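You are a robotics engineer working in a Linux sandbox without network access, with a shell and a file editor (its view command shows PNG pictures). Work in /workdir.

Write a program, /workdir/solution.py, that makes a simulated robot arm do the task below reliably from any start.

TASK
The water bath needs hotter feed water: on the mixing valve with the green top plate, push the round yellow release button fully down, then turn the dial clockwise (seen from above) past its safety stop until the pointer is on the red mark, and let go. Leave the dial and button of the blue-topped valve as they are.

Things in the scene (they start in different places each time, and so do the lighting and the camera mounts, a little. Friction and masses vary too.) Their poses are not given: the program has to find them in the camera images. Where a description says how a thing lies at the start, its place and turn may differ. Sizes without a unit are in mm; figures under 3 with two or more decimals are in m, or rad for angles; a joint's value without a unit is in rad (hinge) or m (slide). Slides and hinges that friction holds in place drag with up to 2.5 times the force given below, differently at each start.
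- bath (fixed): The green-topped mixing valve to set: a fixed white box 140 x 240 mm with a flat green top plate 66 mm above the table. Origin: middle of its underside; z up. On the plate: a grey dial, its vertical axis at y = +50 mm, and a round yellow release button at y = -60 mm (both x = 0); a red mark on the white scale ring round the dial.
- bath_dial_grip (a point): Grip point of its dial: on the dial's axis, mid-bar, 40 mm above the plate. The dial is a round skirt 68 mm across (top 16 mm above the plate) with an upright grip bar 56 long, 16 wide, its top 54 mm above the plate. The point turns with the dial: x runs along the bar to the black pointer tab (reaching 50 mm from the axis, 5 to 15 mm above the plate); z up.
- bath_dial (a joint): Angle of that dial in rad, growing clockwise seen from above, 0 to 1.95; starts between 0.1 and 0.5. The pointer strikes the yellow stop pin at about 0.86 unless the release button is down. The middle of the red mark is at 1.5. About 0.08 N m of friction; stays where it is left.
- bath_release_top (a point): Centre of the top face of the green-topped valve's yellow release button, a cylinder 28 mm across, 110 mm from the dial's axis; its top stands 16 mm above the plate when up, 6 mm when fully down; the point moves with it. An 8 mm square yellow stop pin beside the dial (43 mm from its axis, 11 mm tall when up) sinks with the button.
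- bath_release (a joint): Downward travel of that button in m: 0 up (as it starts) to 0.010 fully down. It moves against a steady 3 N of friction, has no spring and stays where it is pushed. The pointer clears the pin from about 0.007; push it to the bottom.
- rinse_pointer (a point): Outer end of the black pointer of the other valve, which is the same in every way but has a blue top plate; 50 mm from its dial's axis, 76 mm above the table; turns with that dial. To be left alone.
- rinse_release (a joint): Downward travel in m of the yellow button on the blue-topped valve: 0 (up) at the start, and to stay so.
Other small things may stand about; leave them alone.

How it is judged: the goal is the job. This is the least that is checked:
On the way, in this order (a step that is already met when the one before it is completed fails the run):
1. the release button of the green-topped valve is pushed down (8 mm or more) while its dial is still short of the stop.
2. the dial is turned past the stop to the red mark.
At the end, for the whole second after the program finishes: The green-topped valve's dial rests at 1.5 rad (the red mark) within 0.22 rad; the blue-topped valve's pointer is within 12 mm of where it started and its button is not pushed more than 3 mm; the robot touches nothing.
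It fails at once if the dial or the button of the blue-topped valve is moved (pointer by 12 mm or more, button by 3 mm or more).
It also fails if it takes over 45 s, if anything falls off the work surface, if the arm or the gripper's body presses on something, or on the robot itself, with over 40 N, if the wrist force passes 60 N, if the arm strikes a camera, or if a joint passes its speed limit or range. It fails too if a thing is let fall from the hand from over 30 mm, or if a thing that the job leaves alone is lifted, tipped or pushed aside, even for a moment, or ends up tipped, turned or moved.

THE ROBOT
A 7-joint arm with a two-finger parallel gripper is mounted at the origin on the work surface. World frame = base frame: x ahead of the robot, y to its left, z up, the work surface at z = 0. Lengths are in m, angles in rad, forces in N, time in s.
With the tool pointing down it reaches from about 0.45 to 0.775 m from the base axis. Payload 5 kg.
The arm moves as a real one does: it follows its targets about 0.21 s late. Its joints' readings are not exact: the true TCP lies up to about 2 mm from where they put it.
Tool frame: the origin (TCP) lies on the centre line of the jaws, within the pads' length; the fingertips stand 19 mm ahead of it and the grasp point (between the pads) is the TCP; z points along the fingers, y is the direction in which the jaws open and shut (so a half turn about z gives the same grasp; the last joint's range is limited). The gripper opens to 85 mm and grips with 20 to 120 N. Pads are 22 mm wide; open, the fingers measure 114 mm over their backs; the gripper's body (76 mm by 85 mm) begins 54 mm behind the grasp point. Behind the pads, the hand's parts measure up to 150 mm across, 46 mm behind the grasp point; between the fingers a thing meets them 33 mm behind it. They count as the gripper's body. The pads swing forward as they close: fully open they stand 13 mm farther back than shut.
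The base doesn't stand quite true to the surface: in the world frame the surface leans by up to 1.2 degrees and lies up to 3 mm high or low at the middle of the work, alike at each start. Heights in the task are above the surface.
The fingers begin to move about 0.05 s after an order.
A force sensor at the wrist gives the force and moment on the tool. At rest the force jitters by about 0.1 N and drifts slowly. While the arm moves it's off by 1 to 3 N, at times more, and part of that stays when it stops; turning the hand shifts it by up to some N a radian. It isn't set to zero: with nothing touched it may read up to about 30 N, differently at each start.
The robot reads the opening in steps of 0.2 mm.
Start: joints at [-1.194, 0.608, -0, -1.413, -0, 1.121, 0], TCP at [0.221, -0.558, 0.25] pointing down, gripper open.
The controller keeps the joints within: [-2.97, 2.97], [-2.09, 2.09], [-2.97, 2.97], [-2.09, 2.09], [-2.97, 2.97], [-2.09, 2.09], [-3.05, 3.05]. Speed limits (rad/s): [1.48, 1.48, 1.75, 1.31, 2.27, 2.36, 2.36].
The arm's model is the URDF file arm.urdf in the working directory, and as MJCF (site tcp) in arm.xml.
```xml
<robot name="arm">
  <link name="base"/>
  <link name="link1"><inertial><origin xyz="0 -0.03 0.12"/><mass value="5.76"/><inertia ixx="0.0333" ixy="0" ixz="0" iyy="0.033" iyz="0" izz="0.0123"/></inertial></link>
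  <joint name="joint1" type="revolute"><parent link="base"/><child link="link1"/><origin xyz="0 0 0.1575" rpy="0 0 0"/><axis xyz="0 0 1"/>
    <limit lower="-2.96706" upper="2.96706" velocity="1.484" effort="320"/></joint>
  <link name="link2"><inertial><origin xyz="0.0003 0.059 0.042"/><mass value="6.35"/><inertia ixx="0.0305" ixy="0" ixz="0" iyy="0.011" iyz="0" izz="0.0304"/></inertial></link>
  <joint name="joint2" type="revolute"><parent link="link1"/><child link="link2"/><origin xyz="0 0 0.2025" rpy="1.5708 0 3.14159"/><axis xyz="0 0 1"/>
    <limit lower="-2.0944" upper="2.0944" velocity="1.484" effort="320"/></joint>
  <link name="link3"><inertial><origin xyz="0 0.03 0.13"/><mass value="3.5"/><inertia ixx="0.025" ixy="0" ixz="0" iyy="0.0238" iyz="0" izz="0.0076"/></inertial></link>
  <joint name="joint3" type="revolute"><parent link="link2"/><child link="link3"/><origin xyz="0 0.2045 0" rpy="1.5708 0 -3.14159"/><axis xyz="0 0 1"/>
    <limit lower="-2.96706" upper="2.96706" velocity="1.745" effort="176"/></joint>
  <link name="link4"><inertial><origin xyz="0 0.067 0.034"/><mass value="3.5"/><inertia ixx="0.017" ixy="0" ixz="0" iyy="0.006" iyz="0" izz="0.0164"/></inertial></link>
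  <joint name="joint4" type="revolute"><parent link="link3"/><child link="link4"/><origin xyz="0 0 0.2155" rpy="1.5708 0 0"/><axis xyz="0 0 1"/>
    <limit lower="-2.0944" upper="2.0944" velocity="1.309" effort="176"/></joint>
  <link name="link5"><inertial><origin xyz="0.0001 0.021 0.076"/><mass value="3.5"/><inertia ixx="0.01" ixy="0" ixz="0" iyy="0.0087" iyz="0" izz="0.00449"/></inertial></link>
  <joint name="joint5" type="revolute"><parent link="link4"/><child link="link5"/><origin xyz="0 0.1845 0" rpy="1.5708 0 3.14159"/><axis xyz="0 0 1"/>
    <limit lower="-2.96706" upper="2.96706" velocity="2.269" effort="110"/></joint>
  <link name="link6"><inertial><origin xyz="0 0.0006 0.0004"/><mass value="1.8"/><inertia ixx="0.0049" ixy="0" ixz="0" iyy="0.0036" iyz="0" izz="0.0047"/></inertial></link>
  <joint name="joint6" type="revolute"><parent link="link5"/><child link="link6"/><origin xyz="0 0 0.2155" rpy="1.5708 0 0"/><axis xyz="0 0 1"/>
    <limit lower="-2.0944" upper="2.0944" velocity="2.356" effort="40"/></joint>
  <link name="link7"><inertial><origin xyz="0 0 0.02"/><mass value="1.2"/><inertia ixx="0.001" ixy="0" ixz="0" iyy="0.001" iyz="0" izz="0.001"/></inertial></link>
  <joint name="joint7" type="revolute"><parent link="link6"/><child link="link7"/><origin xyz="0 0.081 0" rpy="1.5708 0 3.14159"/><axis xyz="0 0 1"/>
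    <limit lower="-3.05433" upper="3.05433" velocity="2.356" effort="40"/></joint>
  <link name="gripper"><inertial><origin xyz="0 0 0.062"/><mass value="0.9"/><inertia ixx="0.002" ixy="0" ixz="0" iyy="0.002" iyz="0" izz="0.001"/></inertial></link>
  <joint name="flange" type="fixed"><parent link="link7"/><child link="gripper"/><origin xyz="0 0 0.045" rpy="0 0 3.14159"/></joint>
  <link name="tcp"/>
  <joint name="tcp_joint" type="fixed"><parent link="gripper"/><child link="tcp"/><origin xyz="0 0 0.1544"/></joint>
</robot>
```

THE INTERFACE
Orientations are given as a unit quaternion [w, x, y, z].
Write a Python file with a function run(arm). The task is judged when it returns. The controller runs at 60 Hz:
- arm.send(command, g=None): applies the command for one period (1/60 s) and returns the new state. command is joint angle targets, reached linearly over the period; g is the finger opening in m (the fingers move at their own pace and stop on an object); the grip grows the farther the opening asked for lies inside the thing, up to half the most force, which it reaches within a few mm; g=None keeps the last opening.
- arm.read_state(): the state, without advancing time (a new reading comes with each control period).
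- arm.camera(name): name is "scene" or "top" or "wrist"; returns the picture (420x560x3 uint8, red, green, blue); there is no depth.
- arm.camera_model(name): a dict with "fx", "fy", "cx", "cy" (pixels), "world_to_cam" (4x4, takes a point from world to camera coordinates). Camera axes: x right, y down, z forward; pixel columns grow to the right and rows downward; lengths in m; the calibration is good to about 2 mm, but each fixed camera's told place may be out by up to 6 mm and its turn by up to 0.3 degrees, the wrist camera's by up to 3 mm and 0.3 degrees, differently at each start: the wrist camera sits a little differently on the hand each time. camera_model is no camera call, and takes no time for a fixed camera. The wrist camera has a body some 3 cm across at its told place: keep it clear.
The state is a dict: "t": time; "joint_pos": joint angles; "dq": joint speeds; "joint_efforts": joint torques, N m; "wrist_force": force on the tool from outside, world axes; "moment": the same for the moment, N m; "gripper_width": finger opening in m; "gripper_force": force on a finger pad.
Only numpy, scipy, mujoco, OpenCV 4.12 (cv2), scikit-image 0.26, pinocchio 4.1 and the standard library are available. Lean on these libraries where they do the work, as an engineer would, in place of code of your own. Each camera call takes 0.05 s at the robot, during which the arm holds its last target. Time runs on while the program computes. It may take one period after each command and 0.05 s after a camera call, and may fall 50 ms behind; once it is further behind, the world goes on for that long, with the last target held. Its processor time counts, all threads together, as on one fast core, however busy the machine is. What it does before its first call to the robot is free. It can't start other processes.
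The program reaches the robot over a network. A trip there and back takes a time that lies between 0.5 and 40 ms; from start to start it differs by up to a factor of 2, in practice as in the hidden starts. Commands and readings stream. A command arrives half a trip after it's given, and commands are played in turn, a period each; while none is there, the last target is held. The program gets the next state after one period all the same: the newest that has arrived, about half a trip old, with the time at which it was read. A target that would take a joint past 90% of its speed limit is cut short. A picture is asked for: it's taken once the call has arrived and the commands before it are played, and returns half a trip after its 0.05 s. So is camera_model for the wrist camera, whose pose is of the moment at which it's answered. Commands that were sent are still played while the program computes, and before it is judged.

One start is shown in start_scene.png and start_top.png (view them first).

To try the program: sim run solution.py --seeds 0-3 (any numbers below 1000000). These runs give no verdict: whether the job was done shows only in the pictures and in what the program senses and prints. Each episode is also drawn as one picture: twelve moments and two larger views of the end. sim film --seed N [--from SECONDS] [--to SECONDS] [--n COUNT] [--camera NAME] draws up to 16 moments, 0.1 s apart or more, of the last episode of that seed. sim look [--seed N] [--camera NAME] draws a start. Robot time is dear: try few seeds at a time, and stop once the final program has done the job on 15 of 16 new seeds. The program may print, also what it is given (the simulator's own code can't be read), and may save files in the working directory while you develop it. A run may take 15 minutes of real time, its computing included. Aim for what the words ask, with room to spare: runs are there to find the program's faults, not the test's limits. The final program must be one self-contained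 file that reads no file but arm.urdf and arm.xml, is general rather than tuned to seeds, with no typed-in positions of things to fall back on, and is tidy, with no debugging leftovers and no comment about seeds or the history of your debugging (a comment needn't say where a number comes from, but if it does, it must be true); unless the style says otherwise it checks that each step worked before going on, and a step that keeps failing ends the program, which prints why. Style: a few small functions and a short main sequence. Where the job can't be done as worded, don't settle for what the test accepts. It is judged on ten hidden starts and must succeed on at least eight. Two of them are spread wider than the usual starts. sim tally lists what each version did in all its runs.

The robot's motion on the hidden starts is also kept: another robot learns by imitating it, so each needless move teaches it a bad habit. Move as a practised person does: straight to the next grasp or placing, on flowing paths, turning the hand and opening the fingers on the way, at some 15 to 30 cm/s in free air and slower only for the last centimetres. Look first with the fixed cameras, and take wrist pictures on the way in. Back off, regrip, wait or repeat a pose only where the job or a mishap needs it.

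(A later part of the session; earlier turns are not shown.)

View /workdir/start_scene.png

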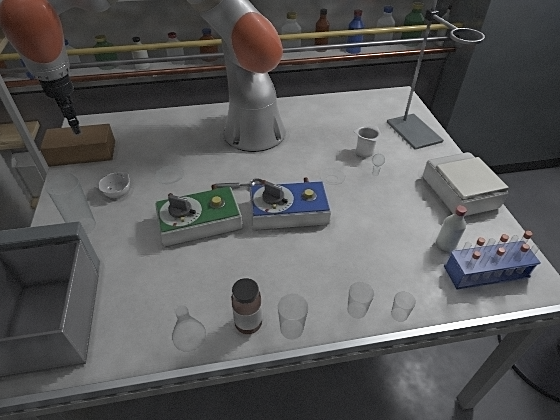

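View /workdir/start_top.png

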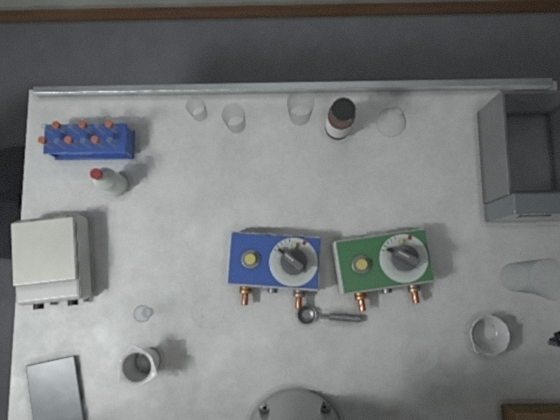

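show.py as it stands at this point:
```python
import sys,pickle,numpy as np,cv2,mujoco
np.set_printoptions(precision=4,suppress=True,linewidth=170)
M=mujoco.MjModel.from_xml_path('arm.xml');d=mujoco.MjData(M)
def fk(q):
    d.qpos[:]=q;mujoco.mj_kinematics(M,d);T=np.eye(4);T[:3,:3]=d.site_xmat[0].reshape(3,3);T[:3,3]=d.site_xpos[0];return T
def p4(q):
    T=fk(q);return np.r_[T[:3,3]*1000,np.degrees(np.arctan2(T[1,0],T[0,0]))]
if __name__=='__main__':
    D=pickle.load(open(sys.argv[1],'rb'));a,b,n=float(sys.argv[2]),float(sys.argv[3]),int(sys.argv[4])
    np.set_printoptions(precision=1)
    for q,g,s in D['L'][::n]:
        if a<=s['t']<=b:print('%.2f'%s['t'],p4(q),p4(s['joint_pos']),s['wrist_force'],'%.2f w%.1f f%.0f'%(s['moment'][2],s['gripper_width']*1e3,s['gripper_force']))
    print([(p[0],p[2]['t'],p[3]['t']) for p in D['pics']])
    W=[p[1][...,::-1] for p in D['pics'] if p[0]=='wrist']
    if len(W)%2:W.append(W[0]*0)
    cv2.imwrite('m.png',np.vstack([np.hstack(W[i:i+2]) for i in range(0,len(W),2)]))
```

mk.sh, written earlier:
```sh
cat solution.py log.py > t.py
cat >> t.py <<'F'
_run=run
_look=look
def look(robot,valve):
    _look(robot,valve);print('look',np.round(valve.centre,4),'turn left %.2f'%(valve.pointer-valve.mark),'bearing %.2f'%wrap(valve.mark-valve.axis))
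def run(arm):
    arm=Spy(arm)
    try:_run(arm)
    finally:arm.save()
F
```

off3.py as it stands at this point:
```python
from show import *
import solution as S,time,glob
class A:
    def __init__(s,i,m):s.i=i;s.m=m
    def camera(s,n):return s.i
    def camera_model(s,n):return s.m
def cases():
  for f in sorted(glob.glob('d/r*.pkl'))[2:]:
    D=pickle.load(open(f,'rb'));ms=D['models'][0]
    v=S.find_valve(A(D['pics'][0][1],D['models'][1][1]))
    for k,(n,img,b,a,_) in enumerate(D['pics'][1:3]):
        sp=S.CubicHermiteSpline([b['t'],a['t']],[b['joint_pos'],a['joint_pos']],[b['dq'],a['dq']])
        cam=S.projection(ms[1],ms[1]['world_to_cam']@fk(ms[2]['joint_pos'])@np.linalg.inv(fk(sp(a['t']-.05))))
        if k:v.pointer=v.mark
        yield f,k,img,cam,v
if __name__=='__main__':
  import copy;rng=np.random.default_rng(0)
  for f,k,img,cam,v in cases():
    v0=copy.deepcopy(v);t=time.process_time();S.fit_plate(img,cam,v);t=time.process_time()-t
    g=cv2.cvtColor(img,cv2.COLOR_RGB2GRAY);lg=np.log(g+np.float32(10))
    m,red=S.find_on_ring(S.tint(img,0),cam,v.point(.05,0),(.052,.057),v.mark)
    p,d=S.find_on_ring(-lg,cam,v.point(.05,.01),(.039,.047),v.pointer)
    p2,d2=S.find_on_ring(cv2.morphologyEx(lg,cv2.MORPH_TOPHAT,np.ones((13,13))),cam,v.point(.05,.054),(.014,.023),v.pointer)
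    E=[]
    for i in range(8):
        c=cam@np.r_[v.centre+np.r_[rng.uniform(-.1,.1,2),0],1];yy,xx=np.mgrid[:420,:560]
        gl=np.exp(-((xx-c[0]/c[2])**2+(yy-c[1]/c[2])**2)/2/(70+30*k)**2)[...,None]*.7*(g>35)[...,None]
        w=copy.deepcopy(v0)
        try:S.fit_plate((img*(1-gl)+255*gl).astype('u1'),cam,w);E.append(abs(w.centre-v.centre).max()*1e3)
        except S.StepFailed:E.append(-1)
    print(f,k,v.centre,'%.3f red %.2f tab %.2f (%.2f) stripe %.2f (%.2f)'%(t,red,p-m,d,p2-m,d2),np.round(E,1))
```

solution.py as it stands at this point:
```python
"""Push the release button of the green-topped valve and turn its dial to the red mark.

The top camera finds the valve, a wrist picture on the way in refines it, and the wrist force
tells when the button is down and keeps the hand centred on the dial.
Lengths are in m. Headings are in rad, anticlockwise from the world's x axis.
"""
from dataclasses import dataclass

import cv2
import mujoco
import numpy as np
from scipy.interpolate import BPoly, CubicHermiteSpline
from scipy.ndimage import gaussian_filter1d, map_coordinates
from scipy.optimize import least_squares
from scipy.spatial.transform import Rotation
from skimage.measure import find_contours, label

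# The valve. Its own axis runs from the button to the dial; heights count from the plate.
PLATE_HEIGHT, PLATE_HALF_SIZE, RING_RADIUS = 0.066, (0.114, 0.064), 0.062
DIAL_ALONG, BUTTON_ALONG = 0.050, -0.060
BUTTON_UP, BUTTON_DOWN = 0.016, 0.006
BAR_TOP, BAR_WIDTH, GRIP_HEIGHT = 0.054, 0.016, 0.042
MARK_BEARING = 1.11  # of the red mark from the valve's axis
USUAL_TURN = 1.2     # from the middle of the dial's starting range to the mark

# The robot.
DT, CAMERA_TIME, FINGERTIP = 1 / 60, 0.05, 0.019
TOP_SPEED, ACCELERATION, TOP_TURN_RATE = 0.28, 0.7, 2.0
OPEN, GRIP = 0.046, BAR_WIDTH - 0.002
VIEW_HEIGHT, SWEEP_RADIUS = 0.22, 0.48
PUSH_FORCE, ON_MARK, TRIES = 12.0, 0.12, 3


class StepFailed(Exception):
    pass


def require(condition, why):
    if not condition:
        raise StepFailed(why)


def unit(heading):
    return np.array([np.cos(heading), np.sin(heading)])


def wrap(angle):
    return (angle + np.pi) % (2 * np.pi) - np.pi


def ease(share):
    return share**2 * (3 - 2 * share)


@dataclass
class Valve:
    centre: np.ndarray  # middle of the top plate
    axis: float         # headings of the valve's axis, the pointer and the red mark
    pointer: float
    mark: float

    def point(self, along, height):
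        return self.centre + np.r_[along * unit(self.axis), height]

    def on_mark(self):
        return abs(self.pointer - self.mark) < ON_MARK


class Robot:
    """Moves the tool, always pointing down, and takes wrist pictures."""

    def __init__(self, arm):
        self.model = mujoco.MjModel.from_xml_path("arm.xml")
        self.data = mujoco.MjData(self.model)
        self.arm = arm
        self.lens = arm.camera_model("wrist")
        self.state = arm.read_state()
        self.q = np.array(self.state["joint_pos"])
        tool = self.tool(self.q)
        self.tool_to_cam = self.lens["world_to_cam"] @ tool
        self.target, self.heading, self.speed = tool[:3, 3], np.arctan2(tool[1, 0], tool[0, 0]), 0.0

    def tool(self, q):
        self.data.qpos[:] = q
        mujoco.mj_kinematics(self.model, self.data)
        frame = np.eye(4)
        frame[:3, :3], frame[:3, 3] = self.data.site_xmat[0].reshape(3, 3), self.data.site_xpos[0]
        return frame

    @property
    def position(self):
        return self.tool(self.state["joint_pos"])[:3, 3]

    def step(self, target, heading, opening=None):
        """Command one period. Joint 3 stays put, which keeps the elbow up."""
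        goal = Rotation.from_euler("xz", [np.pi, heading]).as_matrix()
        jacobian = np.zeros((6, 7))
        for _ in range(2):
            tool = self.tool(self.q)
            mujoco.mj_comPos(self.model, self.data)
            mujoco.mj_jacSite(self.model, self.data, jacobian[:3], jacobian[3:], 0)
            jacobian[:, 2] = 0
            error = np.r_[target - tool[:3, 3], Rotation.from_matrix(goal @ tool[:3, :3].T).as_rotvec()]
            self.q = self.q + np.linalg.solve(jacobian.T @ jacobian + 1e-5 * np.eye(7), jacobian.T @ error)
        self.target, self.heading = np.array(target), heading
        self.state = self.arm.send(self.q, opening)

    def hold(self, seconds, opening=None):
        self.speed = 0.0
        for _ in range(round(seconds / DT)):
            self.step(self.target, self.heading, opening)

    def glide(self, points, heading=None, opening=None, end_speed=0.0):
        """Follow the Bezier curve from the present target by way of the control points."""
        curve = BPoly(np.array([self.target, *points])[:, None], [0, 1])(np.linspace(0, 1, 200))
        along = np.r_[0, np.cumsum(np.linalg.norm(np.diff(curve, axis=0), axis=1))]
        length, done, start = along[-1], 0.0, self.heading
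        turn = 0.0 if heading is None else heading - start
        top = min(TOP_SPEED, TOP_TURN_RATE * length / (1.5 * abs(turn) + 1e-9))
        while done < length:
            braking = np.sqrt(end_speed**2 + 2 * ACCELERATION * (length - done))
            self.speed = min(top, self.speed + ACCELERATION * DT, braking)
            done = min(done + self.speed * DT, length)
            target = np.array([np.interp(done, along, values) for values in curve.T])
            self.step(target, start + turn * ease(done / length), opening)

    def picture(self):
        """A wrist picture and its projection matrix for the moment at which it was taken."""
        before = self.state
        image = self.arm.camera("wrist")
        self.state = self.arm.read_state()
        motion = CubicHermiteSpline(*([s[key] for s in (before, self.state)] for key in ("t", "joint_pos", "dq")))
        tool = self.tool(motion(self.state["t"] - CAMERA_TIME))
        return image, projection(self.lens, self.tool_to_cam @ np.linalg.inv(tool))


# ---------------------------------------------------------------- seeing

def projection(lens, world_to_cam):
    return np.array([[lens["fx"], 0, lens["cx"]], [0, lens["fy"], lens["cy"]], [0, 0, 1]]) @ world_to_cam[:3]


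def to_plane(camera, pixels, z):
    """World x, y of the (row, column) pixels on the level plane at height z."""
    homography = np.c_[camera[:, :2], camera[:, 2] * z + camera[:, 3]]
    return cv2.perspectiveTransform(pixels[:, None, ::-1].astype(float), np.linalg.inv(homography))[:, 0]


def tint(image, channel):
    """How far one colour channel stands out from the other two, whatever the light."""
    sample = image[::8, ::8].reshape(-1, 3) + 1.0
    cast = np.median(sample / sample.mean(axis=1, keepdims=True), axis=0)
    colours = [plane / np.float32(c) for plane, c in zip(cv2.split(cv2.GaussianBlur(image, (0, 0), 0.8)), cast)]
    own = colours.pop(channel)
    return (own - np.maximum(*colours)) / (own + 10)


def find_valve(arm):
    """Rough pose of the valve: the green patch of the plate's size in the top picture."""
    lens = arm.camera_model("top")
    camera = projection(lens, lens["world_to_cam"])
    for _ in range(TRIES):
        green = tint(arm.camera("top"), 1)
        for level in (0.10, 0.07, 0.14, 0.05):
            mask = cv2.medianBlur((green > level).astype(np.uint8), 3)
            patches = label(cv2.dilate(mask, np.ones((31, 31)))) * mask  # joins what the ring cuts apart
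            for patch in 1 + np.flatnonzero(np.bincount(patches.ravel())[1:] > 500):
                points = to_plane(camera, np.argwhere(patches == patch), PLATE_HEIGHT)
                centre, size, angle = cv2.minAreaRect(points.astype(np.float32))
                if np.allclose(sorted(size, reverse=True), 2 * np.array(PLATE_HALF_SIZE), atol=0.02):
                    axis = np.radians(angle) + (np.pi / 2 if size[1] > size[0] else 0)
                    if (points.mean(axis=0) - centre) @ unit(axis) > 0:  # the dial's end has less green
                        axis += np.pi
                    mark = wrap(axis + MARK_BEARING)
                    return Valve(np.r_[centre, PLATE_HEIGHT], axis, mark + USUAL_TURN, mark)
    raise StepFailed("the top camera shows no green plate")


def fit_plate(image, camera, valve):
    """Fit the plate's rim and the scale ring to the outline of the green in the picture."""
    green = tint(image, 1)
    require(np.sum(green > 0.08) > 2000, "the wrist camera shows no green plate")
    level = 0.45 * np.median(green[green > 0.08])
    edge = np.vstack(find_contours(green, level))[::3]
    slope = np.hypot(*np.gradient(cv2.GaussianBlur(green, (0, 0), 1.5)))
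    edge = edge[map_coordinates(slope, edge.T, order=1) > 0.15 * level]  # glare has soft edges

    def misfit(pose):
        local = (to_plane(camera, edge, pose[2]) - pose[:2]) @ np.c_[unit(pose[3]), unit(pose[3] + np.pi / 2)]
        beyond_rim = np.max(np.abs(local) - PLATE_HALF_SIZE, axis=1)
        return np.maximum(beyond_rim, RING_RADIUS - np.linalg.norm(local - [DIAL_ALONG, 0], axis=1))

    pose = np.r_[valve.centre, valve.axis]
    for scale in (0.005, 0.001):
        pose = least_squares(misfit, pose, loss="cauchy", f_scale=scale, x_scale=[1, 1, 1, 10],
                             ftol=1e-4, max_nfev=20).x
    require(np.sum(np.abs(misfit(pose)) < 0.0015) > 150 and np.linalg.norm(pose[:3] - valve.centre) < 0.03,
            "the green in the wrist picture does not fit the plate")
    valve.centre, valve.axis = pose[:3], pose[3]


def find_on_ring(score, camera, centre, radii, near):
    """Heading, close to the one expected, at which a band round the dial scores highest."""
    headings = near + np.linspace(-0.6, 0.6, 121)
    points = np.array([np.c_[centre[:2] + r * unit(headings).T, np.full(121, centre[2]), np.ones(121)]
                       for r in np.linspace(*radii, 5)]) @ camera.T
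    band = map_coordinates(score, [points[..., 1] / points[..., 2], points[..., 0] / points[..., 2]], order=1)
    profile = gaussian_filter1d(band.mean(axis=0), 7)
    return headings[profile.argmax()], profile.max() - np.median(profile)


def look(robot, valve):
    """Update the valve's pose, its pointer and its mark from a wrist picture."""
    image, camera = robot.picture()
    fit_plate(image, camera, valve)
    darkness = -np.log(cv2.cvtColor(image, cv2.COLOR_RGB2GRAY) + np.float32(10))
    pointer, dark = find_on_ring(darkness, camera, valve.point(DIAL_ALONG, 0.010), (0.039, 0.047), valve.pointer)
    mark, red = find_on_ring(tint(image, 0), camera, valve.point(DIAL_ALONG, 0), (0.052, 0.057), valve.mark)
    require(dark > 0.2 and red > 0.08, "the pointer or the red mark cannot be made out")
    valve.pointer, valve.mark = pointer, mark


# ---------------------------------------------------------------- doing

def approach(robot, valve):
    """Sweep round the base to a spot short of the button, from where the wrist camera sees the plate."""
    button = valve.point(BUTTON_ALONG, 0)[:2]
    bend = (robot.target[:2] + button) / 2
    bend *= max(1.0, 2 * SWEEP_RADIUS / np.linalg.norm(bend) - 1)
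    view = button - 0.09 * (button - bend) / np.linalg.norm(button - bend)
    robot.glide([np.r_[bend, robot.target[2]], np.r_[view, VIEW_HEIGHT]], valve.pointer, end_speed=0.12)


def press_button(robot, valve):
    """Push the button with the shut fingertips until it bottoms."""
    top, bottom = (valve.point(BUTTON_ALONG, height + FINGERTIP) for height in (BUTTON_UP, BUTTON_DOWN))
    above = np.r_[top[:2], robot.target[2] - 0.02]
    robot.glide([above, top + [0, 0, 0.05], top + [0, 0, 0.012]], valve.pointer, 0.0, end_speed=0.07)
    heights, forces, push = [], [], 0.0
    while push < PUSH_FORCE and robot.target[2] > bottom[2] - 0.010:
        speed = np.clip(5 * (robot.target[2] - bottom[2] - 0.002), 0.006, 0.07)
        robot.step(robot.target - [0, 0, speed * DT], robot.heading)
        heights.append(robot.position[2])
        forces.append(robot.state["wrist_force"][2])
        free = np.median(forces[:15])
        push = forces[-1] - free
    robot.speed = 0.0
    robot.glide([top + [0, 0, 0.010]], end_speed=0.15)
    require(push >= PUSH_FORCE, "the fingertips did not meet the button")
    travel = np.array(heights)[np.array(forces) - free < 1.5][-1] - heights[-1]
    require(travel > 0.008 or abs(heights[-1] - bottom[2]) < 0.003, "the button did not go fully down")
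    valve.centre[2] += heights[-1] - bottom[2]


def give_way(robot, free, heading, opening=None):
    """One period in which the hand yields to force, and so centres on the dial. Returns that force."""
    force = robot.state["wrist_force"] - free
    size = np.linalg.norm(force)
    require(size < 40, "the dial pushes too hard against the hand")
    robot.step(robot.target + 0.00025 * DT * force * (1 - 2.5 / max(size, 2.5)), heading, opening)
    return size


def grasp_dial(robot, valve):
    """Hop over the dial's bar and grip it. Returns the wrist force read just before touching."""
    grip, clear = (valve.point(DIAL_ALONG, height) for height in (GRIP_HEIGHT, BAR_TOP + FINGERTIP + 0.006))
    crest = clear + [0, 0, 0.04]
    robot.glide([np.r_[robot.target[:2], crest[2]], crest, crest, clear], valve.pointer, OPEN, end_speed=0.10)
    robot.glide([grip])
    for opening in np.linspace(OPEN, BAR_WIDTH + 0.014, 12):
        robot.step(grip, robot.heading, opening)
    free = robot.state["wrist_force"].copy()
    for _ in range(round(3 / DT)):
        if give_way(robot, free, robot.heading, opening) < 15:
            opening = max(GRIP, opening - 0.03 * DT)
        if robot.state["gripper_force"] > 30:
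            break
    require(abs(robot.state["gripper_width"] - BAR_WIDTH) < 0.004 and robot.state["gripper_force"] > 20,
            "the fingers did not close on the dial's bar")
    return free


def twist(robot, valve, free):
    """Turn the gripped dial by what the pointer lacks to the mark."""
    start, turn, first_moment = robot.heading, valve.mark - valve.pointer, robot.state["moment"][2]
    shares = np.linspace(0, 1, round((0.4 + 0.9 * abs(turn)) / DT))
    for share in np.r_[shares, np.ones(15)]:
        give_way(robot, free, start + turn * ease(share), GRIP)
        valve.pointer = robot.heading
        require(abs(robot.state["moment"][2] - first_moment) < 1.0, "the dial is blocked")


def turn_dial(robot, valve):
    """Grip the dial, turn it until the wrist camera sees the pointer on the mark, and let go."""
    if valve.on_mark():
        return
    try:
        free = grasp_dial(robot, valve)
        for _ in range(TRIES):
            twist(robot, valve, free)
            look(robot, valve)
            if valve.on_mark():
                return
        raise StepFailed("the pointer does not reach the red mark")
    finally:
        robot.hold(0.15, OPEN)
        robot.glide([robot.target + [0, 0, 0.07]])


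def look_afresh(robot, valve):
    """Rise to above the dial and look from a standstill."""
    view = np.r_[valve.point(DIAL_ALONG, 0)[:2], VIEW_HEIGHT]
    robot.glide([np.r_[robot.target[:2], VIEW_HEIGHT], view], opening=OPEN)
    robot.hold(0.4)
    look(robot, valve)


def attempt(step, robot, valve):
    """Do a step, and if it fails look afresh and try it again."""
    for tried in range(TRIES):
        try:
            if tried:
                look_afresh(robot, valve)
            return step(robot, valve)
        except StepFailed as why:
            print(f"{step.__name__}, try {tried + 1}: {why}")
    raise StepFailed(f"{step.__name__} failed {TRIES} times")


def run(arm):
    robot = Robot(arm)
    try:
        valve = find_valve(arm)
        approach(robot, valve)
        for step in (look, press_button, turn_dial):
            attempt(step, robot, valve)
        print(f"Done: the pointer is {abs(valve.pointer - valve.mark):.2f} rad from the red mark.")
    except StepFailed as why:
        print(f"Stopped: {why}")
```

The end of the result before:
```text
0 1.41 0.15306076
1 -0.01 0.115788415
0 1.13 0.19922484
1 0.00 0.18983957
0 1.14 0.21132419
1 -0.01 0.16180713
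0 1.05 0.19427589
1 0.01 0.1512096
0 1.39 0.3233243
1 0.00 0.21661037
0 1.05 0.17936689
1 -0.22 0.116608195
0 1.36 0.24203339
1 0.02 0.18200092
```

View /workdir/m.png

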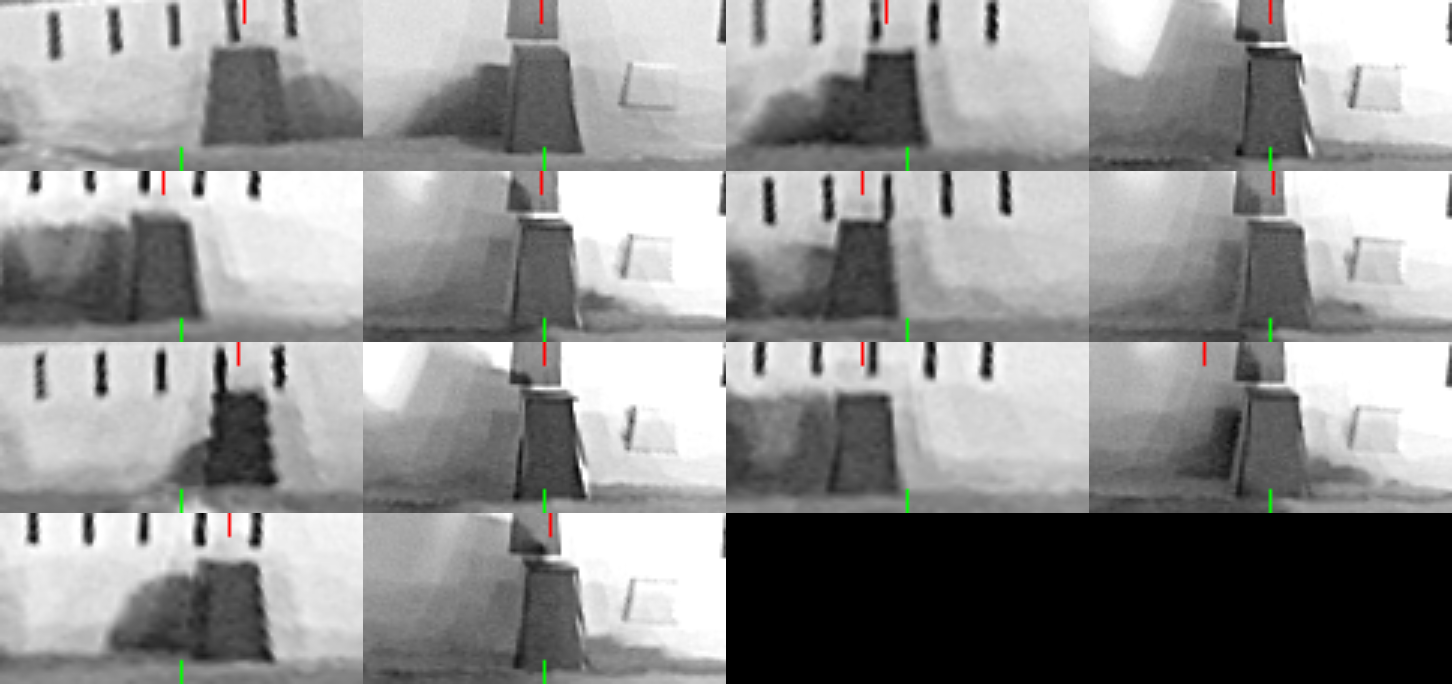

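```bash
cd /workdir; sed -i 's/valve.point(DIAL_ALONG, 0.010), (0.039, 0.047)/valve.point(DIAL_ALONG, POINTER_TOP), (0.046, 0.049)/; s/^BUTTON_UP, BUTTON_DOWN = 0.016, 0.006/BUTTON_UP, BUTTON_DOWN, POINTER_TOP = 0.016, 0.006, 0.015/' solution.py; sed -i 's/v.point(.05,.01),(.039,.047)/v.point(.05,.015),(.046,.049)/' off3.py; python off3.py | cut -c1-85
```

```text
d/r2152125.pkl 0 [ 0.5357 -0.3014  0.0714] 0.016 red 0.34 tab 1.42 (0.61) stripe 1.39
d/r2152125.pkl 1 [ 0.5395 -0.2999  0.0714] 0.015 red 0.38 tab -0.03 (0.59) stripe -0.
d/r2152138.pkl 0 [0.5291 0.2705 0.067 ] 0.014 red 0.39 tab 1.14 (0.87) stripe 1.23 (0
d/r2152138.pkl 1 [0.529  0.2722 0.0672] 0.015 red 0.39 tab -0.02 (0.70) stripe 0.05 (
d/r2153212.pkl 0 [0.4408 0.1105 0.0663] 0.012 red 0.39 tab 1.11 (0.49) stripe 1.25 (0
d/r2153212.pkl 1 [0.441  0.107  0.0678] 0.013 red 0.45 tab -0.03 (0.56) stripe -0.62 
d/r2153343.pkl 0 [ 0.6342 -0.201   0.071 ] 0.013 red 0.44 tab 1.05 (0.80) stripe 1.11
d/r2153343.pkl 1 [ 0.6377 -0.2019  0.0717] 0.015 red 0.45 tab -0.01 (0.56) stripe -0.
d/r2153486.pkl 0 [0.5764 0.265  0.0704] 0.013 red 0.42 tab 1.40 (0.99) stripe 1.43 (0
d/r2153486.pkl 1 [0.5786 0.2619 0.0694] 0.015 red 0.44 tab -0.01 (0.71) stripe -0.62 
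d/r2153609.pkl 0 [ 0.4875 -0.292   0.0714] 0.014 red 0.47 tab 1.03 (0.55) stripe 1.10
d/r2153609.pkl 1 [ 0.489  -0.2925  0.0716] 0.014 red 0.49 tab -0.06 (0.56) stripe -0.
d/r2153755.pkl 0 [0.562  0.292  0.0689] 0.019 red 0.42 tab 1.35 (0.82) stripe 1.45 (0
d/r2153755.pkl 1 [0.5618 0.2904 0.0686] 0.016 red 0.42 tab -0.02 (0.53) stripe 0.03 (
```

```bash
cd /workdir; python - <<'E'
s=open('solution.py').read()
a="    valve.centre[2] += heights[-1] - bottom[2]\n"
s=s.replace(a,a+'''    print(f"The button bottomed after {1000 * travel:.1f} mm.")\n''')
open('solution.py','w').write(s)
E
sh mk.sh; cat >> t.py <<'E'
_l2=look;N=[0]
def look(robot,valve):
    _l2(robot,valve);N[0]+=1
    if N[0]==1: valve.centre[:2]+=0.028*unit(valve.axis+np.pi/2)
    if N[0]==2: valve.mark+=0.3
    if N[0]==3: raise StepFailed('injected')
E
sim run t.py --seeds 3; sed -n 1,40p solution.py; sed -n 205,330p solution.py
```

```text
seed 3: stopped at 6.81 s: the force at the wrist passed 60 N (6.81 s)
  peaks (forces smoothed over 0.04 s; joint_speed as a share of its limit): {'wrist_N': 75.63, 'joint_speed': 0.64}
  printed:
    look [ 0.5791 -0.2582  0.073 ] turn left 1.36 bearing 1.12
    The button bottomed after 9.9 mm.
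    d/r2154631.pkl
seed 3 drawn, picture: /workdir/pics/film_11_3.png
1 run
"""Push the release button of the green-topped valve and turn its dial to the red mark.

The top camera finds the valve, a wrist picture on the way in refines it, and the wrist force
tells when the button is down and keeps the hand centred on the dial.
Lengths are in m. Headings are in rad, anticlockwise from the world's x axis.
"""
from dataclasses import dataclass

import cv2
import mujoco
import numpy as np
from scipy.interpolate import BPoly, CubicHermiteSpline
from scipy.ndimage import gaussian_filter1d, map_coordinates
from scipy.optimize import least_squares
from scipy.spatial.transform import Rotation
from skimage.measure import find_contours, label

# The valve. Its own axis runs from the button to the dial; heights count from the plate.
PLATE_HEIGHT, PLATE_HALF_SIZE, RING_RADIUS = 0.066, (0.114, 0.064), 0.062
DIAL_ALONG, BUTTON_ALONG = 0.050, -0.060
BUTTON_UP, BUTTON_DOWN, POINTER_TOP = 0.016, 0.006, 0.015
BAR_TOP, BAR_WIDTH, GRIP_HEIGHT = 0.054, 0.016, 0.042
MARK_BEARING = 1.11  # of the red mark from the valve's axis
USUAL_TURN = 1.2     # from the middle of the dial's starting range to the mark

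# The robot.
DT, CAMERA_TIME, FINGERTIP = 1 / 60, 0.05, 0.019
TOP_SPEED, ACCELERATION, TOP_TURN_RATE = 0.28, 0.7, 2.0
OPEN, GRIP = 0.046, BAR_WIDTH - 0.002
VIEW_HEIGHT, SWEEP_RADIUS = 0.22, 0.48
PUSH_FORCE, ON_MARK, TRIES = 12.0, 0.12, 3


class StepFailed(Exception):
    pass


def require(condition, why):
    if not condition:
        raise StepFailed(why)
    points = np.array([np.c_[centre[:2] + r * unit(headings).T, np.full(121, centre[2]), np.ones(121)]
                       for r in np.linspace(*radii, 5)]) @ camera.T
    band = map_coordinates(score, [points[..., 1] / points[..., 2], points[..., 0] / points[..., 2]], order=1)
    profile = gaussian_filter1d(band.mean(axis=0), 7)
    return headings[profile.argmax()], profile.max() - np.median(profile)


def look(robot, valve):
    """Update the valve's pose, its pointer and its mark from a wrist picture."""
    image, camera = robot.picture()
    fit_plate(image, camera, valve)
    darkness = -np.log(cv2.cvtColor(image, cv2.COLOR_RGB2GRAY) + np.float32(10))
    pointer, dark = find_on_ring(darkness, camera, valve.point(DIAL_ALONG, POINTER_TOP), (0.046, 0.049), valve.pointer)
    mark, red = find_on_ring(tint(image, 0), camera, valve.point(DIAL_ALONG, 0), (0.052, 0.057), valve.mark)
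    require(dark > 0.2 and red > 0.08, "the pointer or the red mark cannot be made out")
    valve.pointer, valve.mark = pointer, mark


# ---------------------------------------------------------------- doing

def approach(robot, valve):
    """Sweep round the base to a spot short of the button, from where the wrist camera sees the plate."""
    button = valve.point(BUTTON_ALONG, 0)[:2]
    bend = (robot.target[:2] + button) / 2
    bend *= max(1.0, 2 * SWEEP_RADIUS / np.linalg.norm(bend) - 1)
    view = button - 0.09 * (button - bend) / np.linalg.norm(button - bend)
    robot.glide([np.r_[bend, robot.target[2]], np.r_[view, VIEW_HEIGHT]], valve.pointer, end_speed=0.12)


def press_button(robot, valve):
    """Push the button with the shut fingertips until it bottoms."""
    top, bottom = (valve.point(BUTTON_ALONG, height + FINGERTIP) for height in (BUTTON_UP, BUTTON_DOWN))
    above = np.r_[top[:2], robot.target[2] - 0.02]
    robot.glide([above, top + [0, 0, 0.05], top + [0, 0, 0.012]], valve.pointer, 0.0, end_speed=0.07)
    heights, forces, push = [], [], 0.0
    while push < PUSH_FORCE and robot.target[2] > bottom[2] - 0.010:
        speed = np.clip(5 * (robot.target[2] - bottom[2] - 0.002), 0.006, 0.07)
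        robot.step(robot.target - [0, 0, speed * DT], robot.heading)
        heights.append(robot.position[2])
        forces.append(robot.state["wrist_force"][2])
        free = np.median(forces[:15])
        push = forces[-1] - free
    robot.speed = 0.0
    robot.glide([top + [0, 0, 0.010]], end_speed=0.15)
    require(push >= PUSH_FORCE, "the fingertips did not meet the button")
    travel = np.array(heights)[np.array(forces) - free < 1.5][-1] - heights[-1]
    require(travel > 0.008 or abs(heights[-1] - bottom[2]) < 0.003, "the button did not go fully down")
    valve.centre[2] += heights[-1] - bottom[2]
    print(f"The button bottomed after {1000 * travel:.1f} mm.")


def give_way(robot, free, heading, opening=None):
    """One period in which the hand yields to force, and so centres on the dial. Returns that force."""
    force = robot.state["wrist_force"] - free
    size = np.linalg.norm(force)
    require(size < 40, "the dial pushes too hard against the hand")
    robot.step(robot.target + 0.00025 * DT * force * (1 - 2.5 / max(size, 2.5)), heading, opening)
    return size


def grasp_dial(robot, valve):
    """Hop over the dial's bar and grip it. Returns the wrist force read just before touching."""
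    grip, clear = (valve.point(DIAL_ALONG, height) for height in (GRIP_HEIGHT, BAR_TOP + FINGERTIP + 0.006))
    crest = clear + [0, 0, 0.04]
    robot.glide([np.r_[robot.target[:2], crest[2]], crest, crest, clear], valve.pointer, OPEN, end_speed=0.10)
    robot.glide([grip])
    for opening in np.linspace(OPEN, BAR_WIDTH + 0.014, 12):
        robot.step(grip, robot.heading, opening)
    free = robot.state["wrist_force"].copy()
    for _ in range(round(3 / DT)):
        if give_way(robot, free, robot.heading, opening) < 15:
            opening = max(GRIP, opening - 0.03 * DT)
        if robot.state["gripper_force"] > 30:
            break
    require(abs(robot.state["gripper_width"] - BAR_WIDTH) < 0.004 and robot.state["gripper_force"] > 20,
            "the fingers did not close on the dial's bar")
    return free


def twist(robot, valve, free):
    """Turn the gripped dial by what the pointer lacks to the mark."""
    start, turn, first_moment = robot.heading, valve.mark - valve.pointer, robot.state["moment"][2]
    shares = np.linspace(0, 1, round((0.4 + 0.9 * abs(turn)) / DT))
    for share in np.r_[shares, np.ones(15)]:
        give_way(robot, free, start + turn * ease(share), GRIP)
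        valve.pointer = robot.heading
        require(abs(robot.state["moment"][2] - first_moment) < 1.0, "the dial is blocked")


def turn_dial(robot, valve):
    """Grip the dial, turn it until the wrist camera sees the pointer on the mark, and let go."""
    if valve.on_mark():
        return
    try:
        free = grasp_dial(robot, valve)
        for _ in range(TRIES):
            twist(robot, valve, free)
            look(robot, valve)
            if valve.on_mark():
                return
        raise StepFailed("the pointer does not reach the red mark")
    finally:
        robot.hold(0.15, OPEN)
        robot.glide([robot.target + [0, 0, 0.07]])


def look_afresh(robot, valve):
    """Rise to above the dial and look from a standstill."""
    view = np.r_[valve.point(DIAL_ALONG, 0)[:2], VIEW_HEIGHT]
    robot.glide([np.r_[robot.target[:2], VIEW_HEIGHT], view], opening=OPEN)
    robot.hold(0.4)
    look(robot, valve)


def attempt(step, robot, valve):
    """Do a step, and if it fails look afresh and try it again."""
    for tried in range(TRIES):
        try:
            if tried:
                look_afresh(robot, valve)
            return step(robot, valve)
        except StepFailed as why:
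            print(f"{step.__name__}, try {tried + 1}: {why}")
    raise StepFailed(f"{step.__name__} failed {TRIES} times")
```

```bash
cd /workdir; python show.py d/r2154631.pkl 6.6 7 3; sed -i 's/+=0.028\*unit/+=0.045*unit/; s/^    if N\[0\]==2: valve.mark/    if N[0]==2: valve.mark/' t.py; python - <<'E'
s=open('t.py').read()
s=s.replace("    _l2(robot,valve);N[0]+=1\n","    if N[0]==1: valve.centre[:2]-=0.040*unit(valve.axis+np.pi/2)\n    _l2(robot,valve);N[0]+=1\n")
open('t.py','w').write(s)
E
sim run t.py --seeds 3
```

```text
6.61 [ 619.  -299.4  136.8   67.2] [ 616.3 -286.4  162.2   67.2] [ 2.3 -2.   1.5] -0.00 w45.9 f0
6.66 [ 619.  -299.4  128.4   67.2] [ 617.2 -290.9  156.7   67.2] [ 1.5 -0.8  0.1] -0.03 w45.9 f0
6.71 [ 619.  -299.4  120.3   67.2] [ 617.9 -293.9  150.9   67.2] [ 1.2 -0.7  0.4] -0.00 w45.9 f0
6.76 [ 619.  -299.4  113.9   67.2] [ 618.3 -295.9  144.4   67.2] [ 2.1 -0.5  0.7] -0.02 w45.9 f0
[('top', 0.0083, 0.075), ('wrist', 1.9417, 2.0083)]
seed 3: ran (20.04 s)
  peaks (forces smoothed over 0.04 s; joint_speed as a share of its limit): {'wrist_N': 23.98, 'joint_speed': 0.65}
  printed:
    look [ 0.5791 -0.2582  0.073 ] turn left 1.36 bearing 1.12
    press_button, try 1: the button did not go fully down
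    look [ 0.5801 -0.2593  0.0738] turn left 1.35 bearing 1.13
    The button bottomed after 10.3 mm.
    look [ 0.5815 -0.2585  0.0727] turn left 0.28 bearing 1.12
    turn_dial, try 1: injected
    look [ 0.5807 -0.2587  0.0728] turn left 0.29 bearing 1.12
    look [ 0.5816 -0.2589  0.0729] turn left -0.03 bearing 1.13
    Done: the pointer is 0.03 rad from the red mark.
    d/r2154965.pkl
seed 3 drawn, picture: /workdir/pics/film_12_3.png
1 run
```

```bash
cd /workdir; sed -i 's/BAR_TOP + FINGERTIP + 0.006/BAR_TOP + FINGERTIP + 0.012/; s/crest = clear + \[0, 0, 0.04\]/crest = clear + [0, 0, 0.035]/; s/^OPEN, GRIP = 0.046/OPEN, GRIP = 0.050/' solution.py; sim run solution.py --seeds 2000-2007
```

```text
seed 2000: ran (10.82 s)
  peaks (forces smoothed over 0.04 s; joint_speed as a share of its limit): {'wrist_N': 23.59, 'joint_speed': 0.53}
  printed:
    The button bottomed after 10.3 mm.
    Done: the pointer is 0.05 rad from the red mark.
seed 2001: ran (10.77 s)
  peaks (forces smoothed over 0.04 s; joint_speed as a share of its limit): {'wrist_N': 23.67, 'joint_speed': 0.63}
  printed:
    The button bottomed after 10.5 mm.
    Done: the pointer is 0.00 rad from the red mark.
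seed 2002: ran (10.13 s)
  peaks (forces smoothed over 0.04 s; joint_speed as a share of its limit): {'wrist_N': 21.55, 'joint_speed': 0.51}
  printed:
    The button bottomed after 10.6 mm.
    Done: the pointer is 0.03 rad from the red mark.
seed 2003: ran (10.09 s)
  peaks (forces smoothed over 0.04 s; joint_speed as a share of its limit): {'wrist_N': 21.48, 'joint_speed': 0.63}
  printed:
    The button bottomed after 10.5 mm.
    Done: the pointer is 0.04 rad from the red mark.
seed 2004: ran (9.42 s)
  peaks (forces smoothed over 0.04 s; joint_speed as a share of its limit): {'wrist_N': 21.29, 'joint_speed': 0.52}
  printed:
    The button bottomed after 10.7 mm.
    Done: the pointer is 0.00 rad from the red mark.
seed 2005: ran (12.16 s)
  peaks (forces smoothed over 0.04 s; joint_speed as a share of its limit): {'wrist_N': 23.61, 'joint_speed': 0.51}
  printed:
    The button bottomed after 10.3 mm.
    Done: the pointer is 0.06 rad from the red mark.
seed 2006: ran (11.93 s)
  peaks (forces smoothed over 0.04 s; joint_speed as a share of its limit): {'wrist_N': 22.57, 'joint_speed': 0.48}
  printed:
    The button bottomed after 10.6 mm.
    Done: the pointer is 0.07 rad from the red mark.
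seed 2007: ran (9.95 s)
  peaks (forces smoothed over 0.04 s; joint_speed as a share of its limit): {'wrist_N': 21.05, 'joint_speed': 0.52}
  printed:
    The button bottomed after 10.7 mm.
    Done: the pointer is 0.01 rad from the red mark.
seed 2000 drawn, picture: /workdir/pics/film_20_2000.png
seed 2001 drawn, picture: /workdir/pics/film_20_2001.png
seed 2002 drawn, picture: /workdir/pics/film_20_2002.png
seed 2003 drawn, picture: /workdir/pics/film_20_2003.png
seed 2004 drawn, picture: /workdir/pics/film_20_2004.png
seed 2005 drawn, picture: /workdir/pics/film_20_2005.png
seed 2006 drawn, picture: /workdir/pics/film_20_2006.png
seed 2007 drawn, picture: /workdir/pics/film_20_2007.png
8 run
```

```bash
cd /workdir; sim run solution.py --seeds 2008-2015 | grep -v drawn; python -c "
import cv2,glob,numpy as np
F=sorted(glob.glob('pics/film_*_20[01]?.png'),key=lambda f:f[-8:]);print(len(F))
I=[cv2.resize(cv2.imread(f)[675:],None,fx=.55,fy=.55,interpolation=cv2.INTER_AREA) for f in F];I+=[I[0]*0]*2
cv2.imwrite('m.png',np.vstack([np.hstack(I[k:k+3]) for k in range(0,18,3)]))"
```

View /workdir/m.png

```text
seed 2008: ran (10.82 s)
  peaks (forces smoothed over 0.04 s; joint_speed as a share of its limit): {'wrist_N': 21.85, 'joint_speed': 0.5}
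  printed:
    The button bottomed after 10.5 mm.
    Done: the pointer is 0.05 rad from the red mark.
seed 2009: ran (12.07 s)
  peaks (forces smoothed over 0.04 s; joint_speed as a share of its limit): {'wrist_N': 22.01, 'joint_speed': 0.53}
  printed:
    The button bottomed after 10.8 mm.
    Done: the pointer is 0.06 rad from the red mark.
seed 2010: ran (11.79 s)
  peaks (forces smoothed over 0.04 s; joint_speed as a share of its limit): {'wrist_N': 20.07, 'joint_speed': 0.52}
  printed:
    The button bottomed after 10.7 mm.
    Done: the pointer is 0.09 rad from the red mark.
seed 2011: ran (10.22 s)
  peaks (forces smoothed over 0.04 s; joint_speed as a share of its limit): {'wrist_N': 19.9, 'joint_speed': 0.5}
  printed:
    The button bottomed after 10.5 mm.
    Done: the pointer is 0.02 rad from the red mark.
seed 2012: ran (11.55 s)
  peaks (forces smoothed over 0.04 s; joint_speed as a share of its limit): {'wrist_N': 26.88, 'joint_speed': 0.49}
  printed:
    The button bottomed after 10.6 mm.
    Done: the pointer is 0.01 rad from the red mark.
seed 2013: ran (9.97 s)
  peaks (forces smoothed over 0.04 s; joint_speed as a share of its limit): {'wrist_N': 21.3, 'joint_speed': 0.55}
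  printed:
    The button bottomed after 10.4 mm.
    Done: the pointer is 0.05 rad from the red mark.
seed 2014: ran (11.37 s)
  peaks (forces smoothed over 0.04 s; joint_speed as a share of its limit): {'wrist_N': 20.59, 'joint_speed': 0.48}
  printed:
    The button bottomed after 10.9 mm.
    Done: the pointer is 0.06 rad from the red mark.
seed 2015: ran (11.29 s)
  peaks (forces smoothed over 0.04 s; joint_speed as a share of its limit): {'wrist_N': 23.59, 'joint_speed': 0.65}
  printed:
    The button bottomed after 10.4 mm.
    Done: the pointer is 0.02 rad from the red mark.
8 run
16
```

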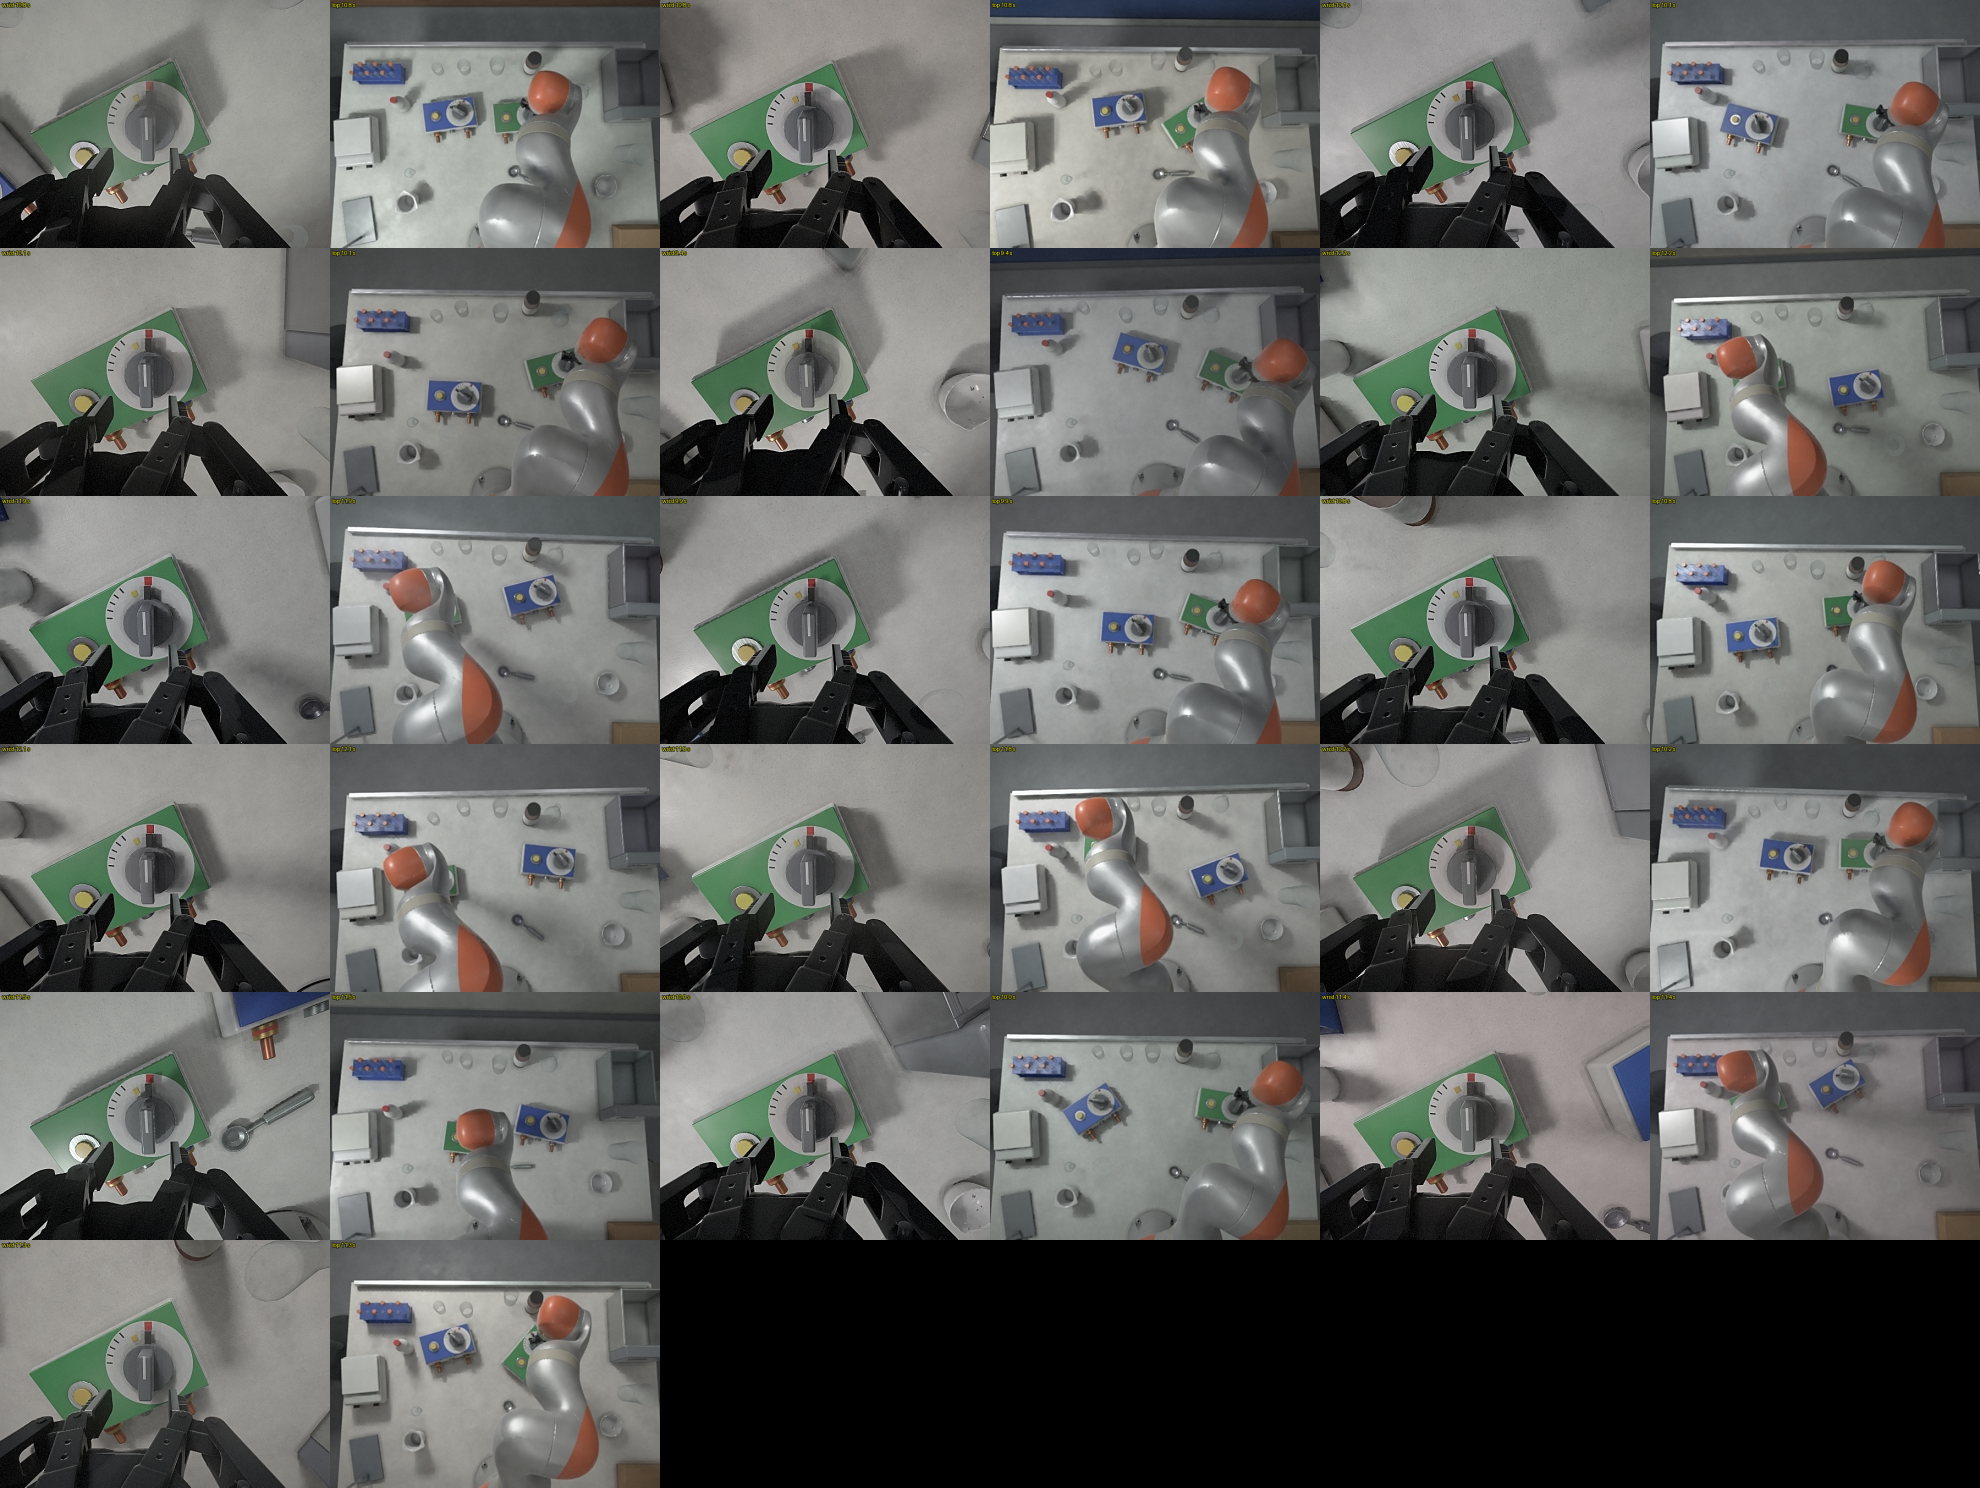

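```bash
cd /workdir; cp pics/film_*_2010.png m.png; mkdir -p dev; mv cal.py core.py e1.py g.py kin.py log.py mk.sh off*.py probe.py show.py t.py v.py m2.png d dev/; rm -rf __pycache__; sim tally; ls
```

View /workdir/m.png

```text
version 1, probe.py: 1 runs, on seeds 1; peak wrist force 0 N, highest fall 0 mm, largest shift of a thing to be left alone 0 mm
version 2, t.py: 2 runs, on seeds 1-2; peak wrist force 66 N, highest fall 0 mm, largest shift of a thing to be left alone 0 mm
version 3, t.py: 2 runs, on seeds 1-2; peak wrist force 25 N, highest fall 0 mm, largest shift of a thing to be left alone 0 mm
version 4, t.py: 5 runs, on seeds 113,118,121,123,125; peak wrist force 28 N, highest fall 0 mm, largest shift of a thing to be left alone 0 mm
version 5, t.py: 1 runs, on seeds 3; peak wrist force 76 N, highest fall 0 mm, largest shift of a thing to be left alone 0 mm
version 6, t.py: 1 runs, on seeds 3; peak wrist force 24 N, highest fall 0 mm, largest shift of a thing to be left alone 0 mm
version 7, solution.py as it stands: 16 runs, on seeds 2000-2015; peak wrist force 27 N, highest fall 0 mm, largest shift of a thing to be left alone 0 mm
arm.urdf
arm.xml
dev
m.png
pics
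solution.py
start_scene.png
start_top.png
```

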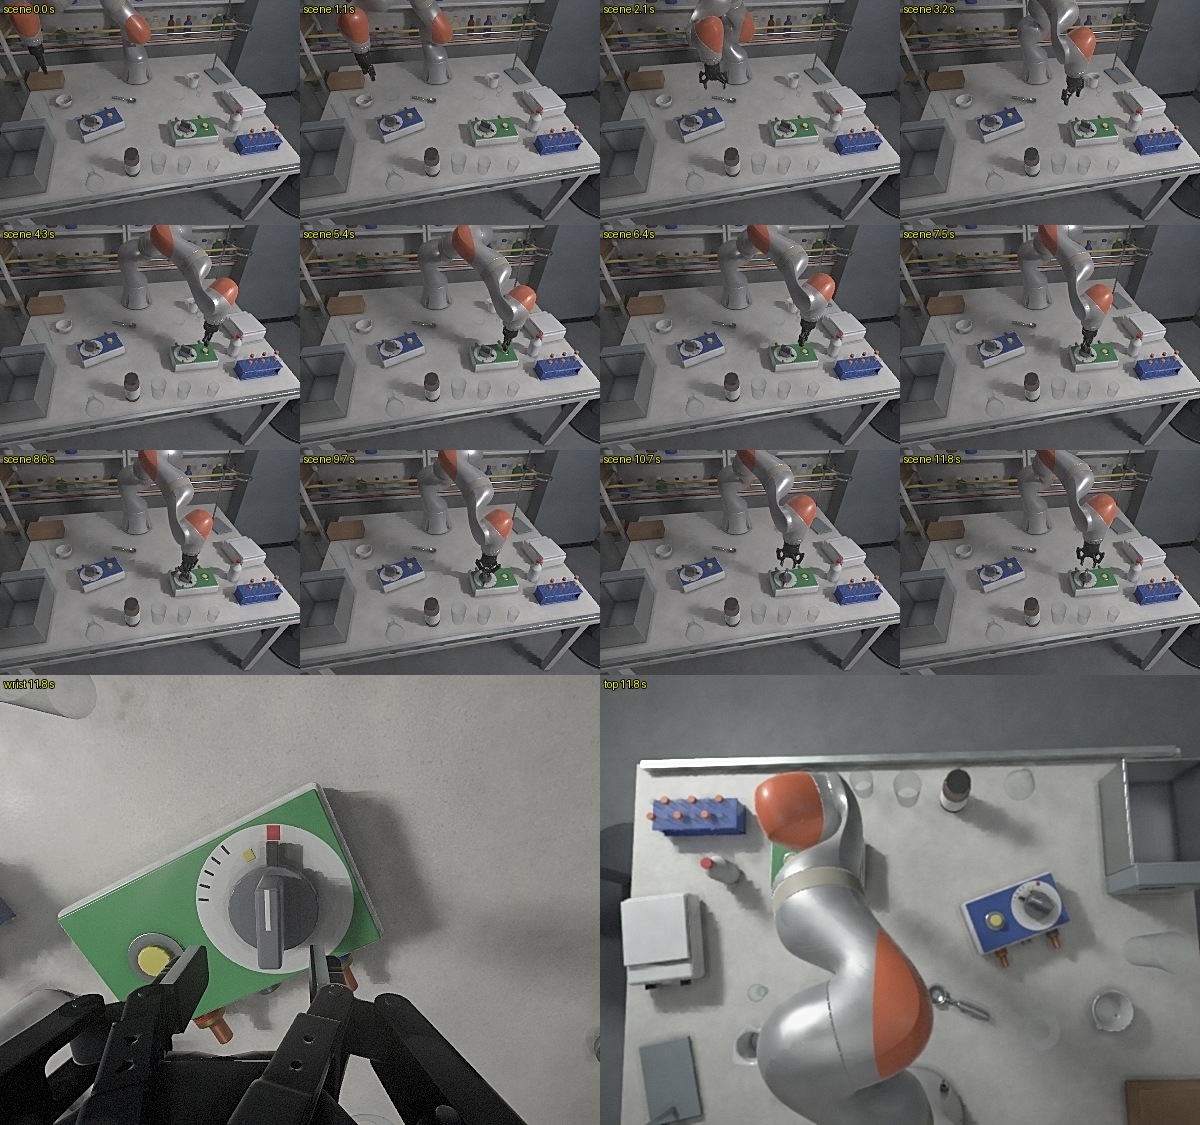

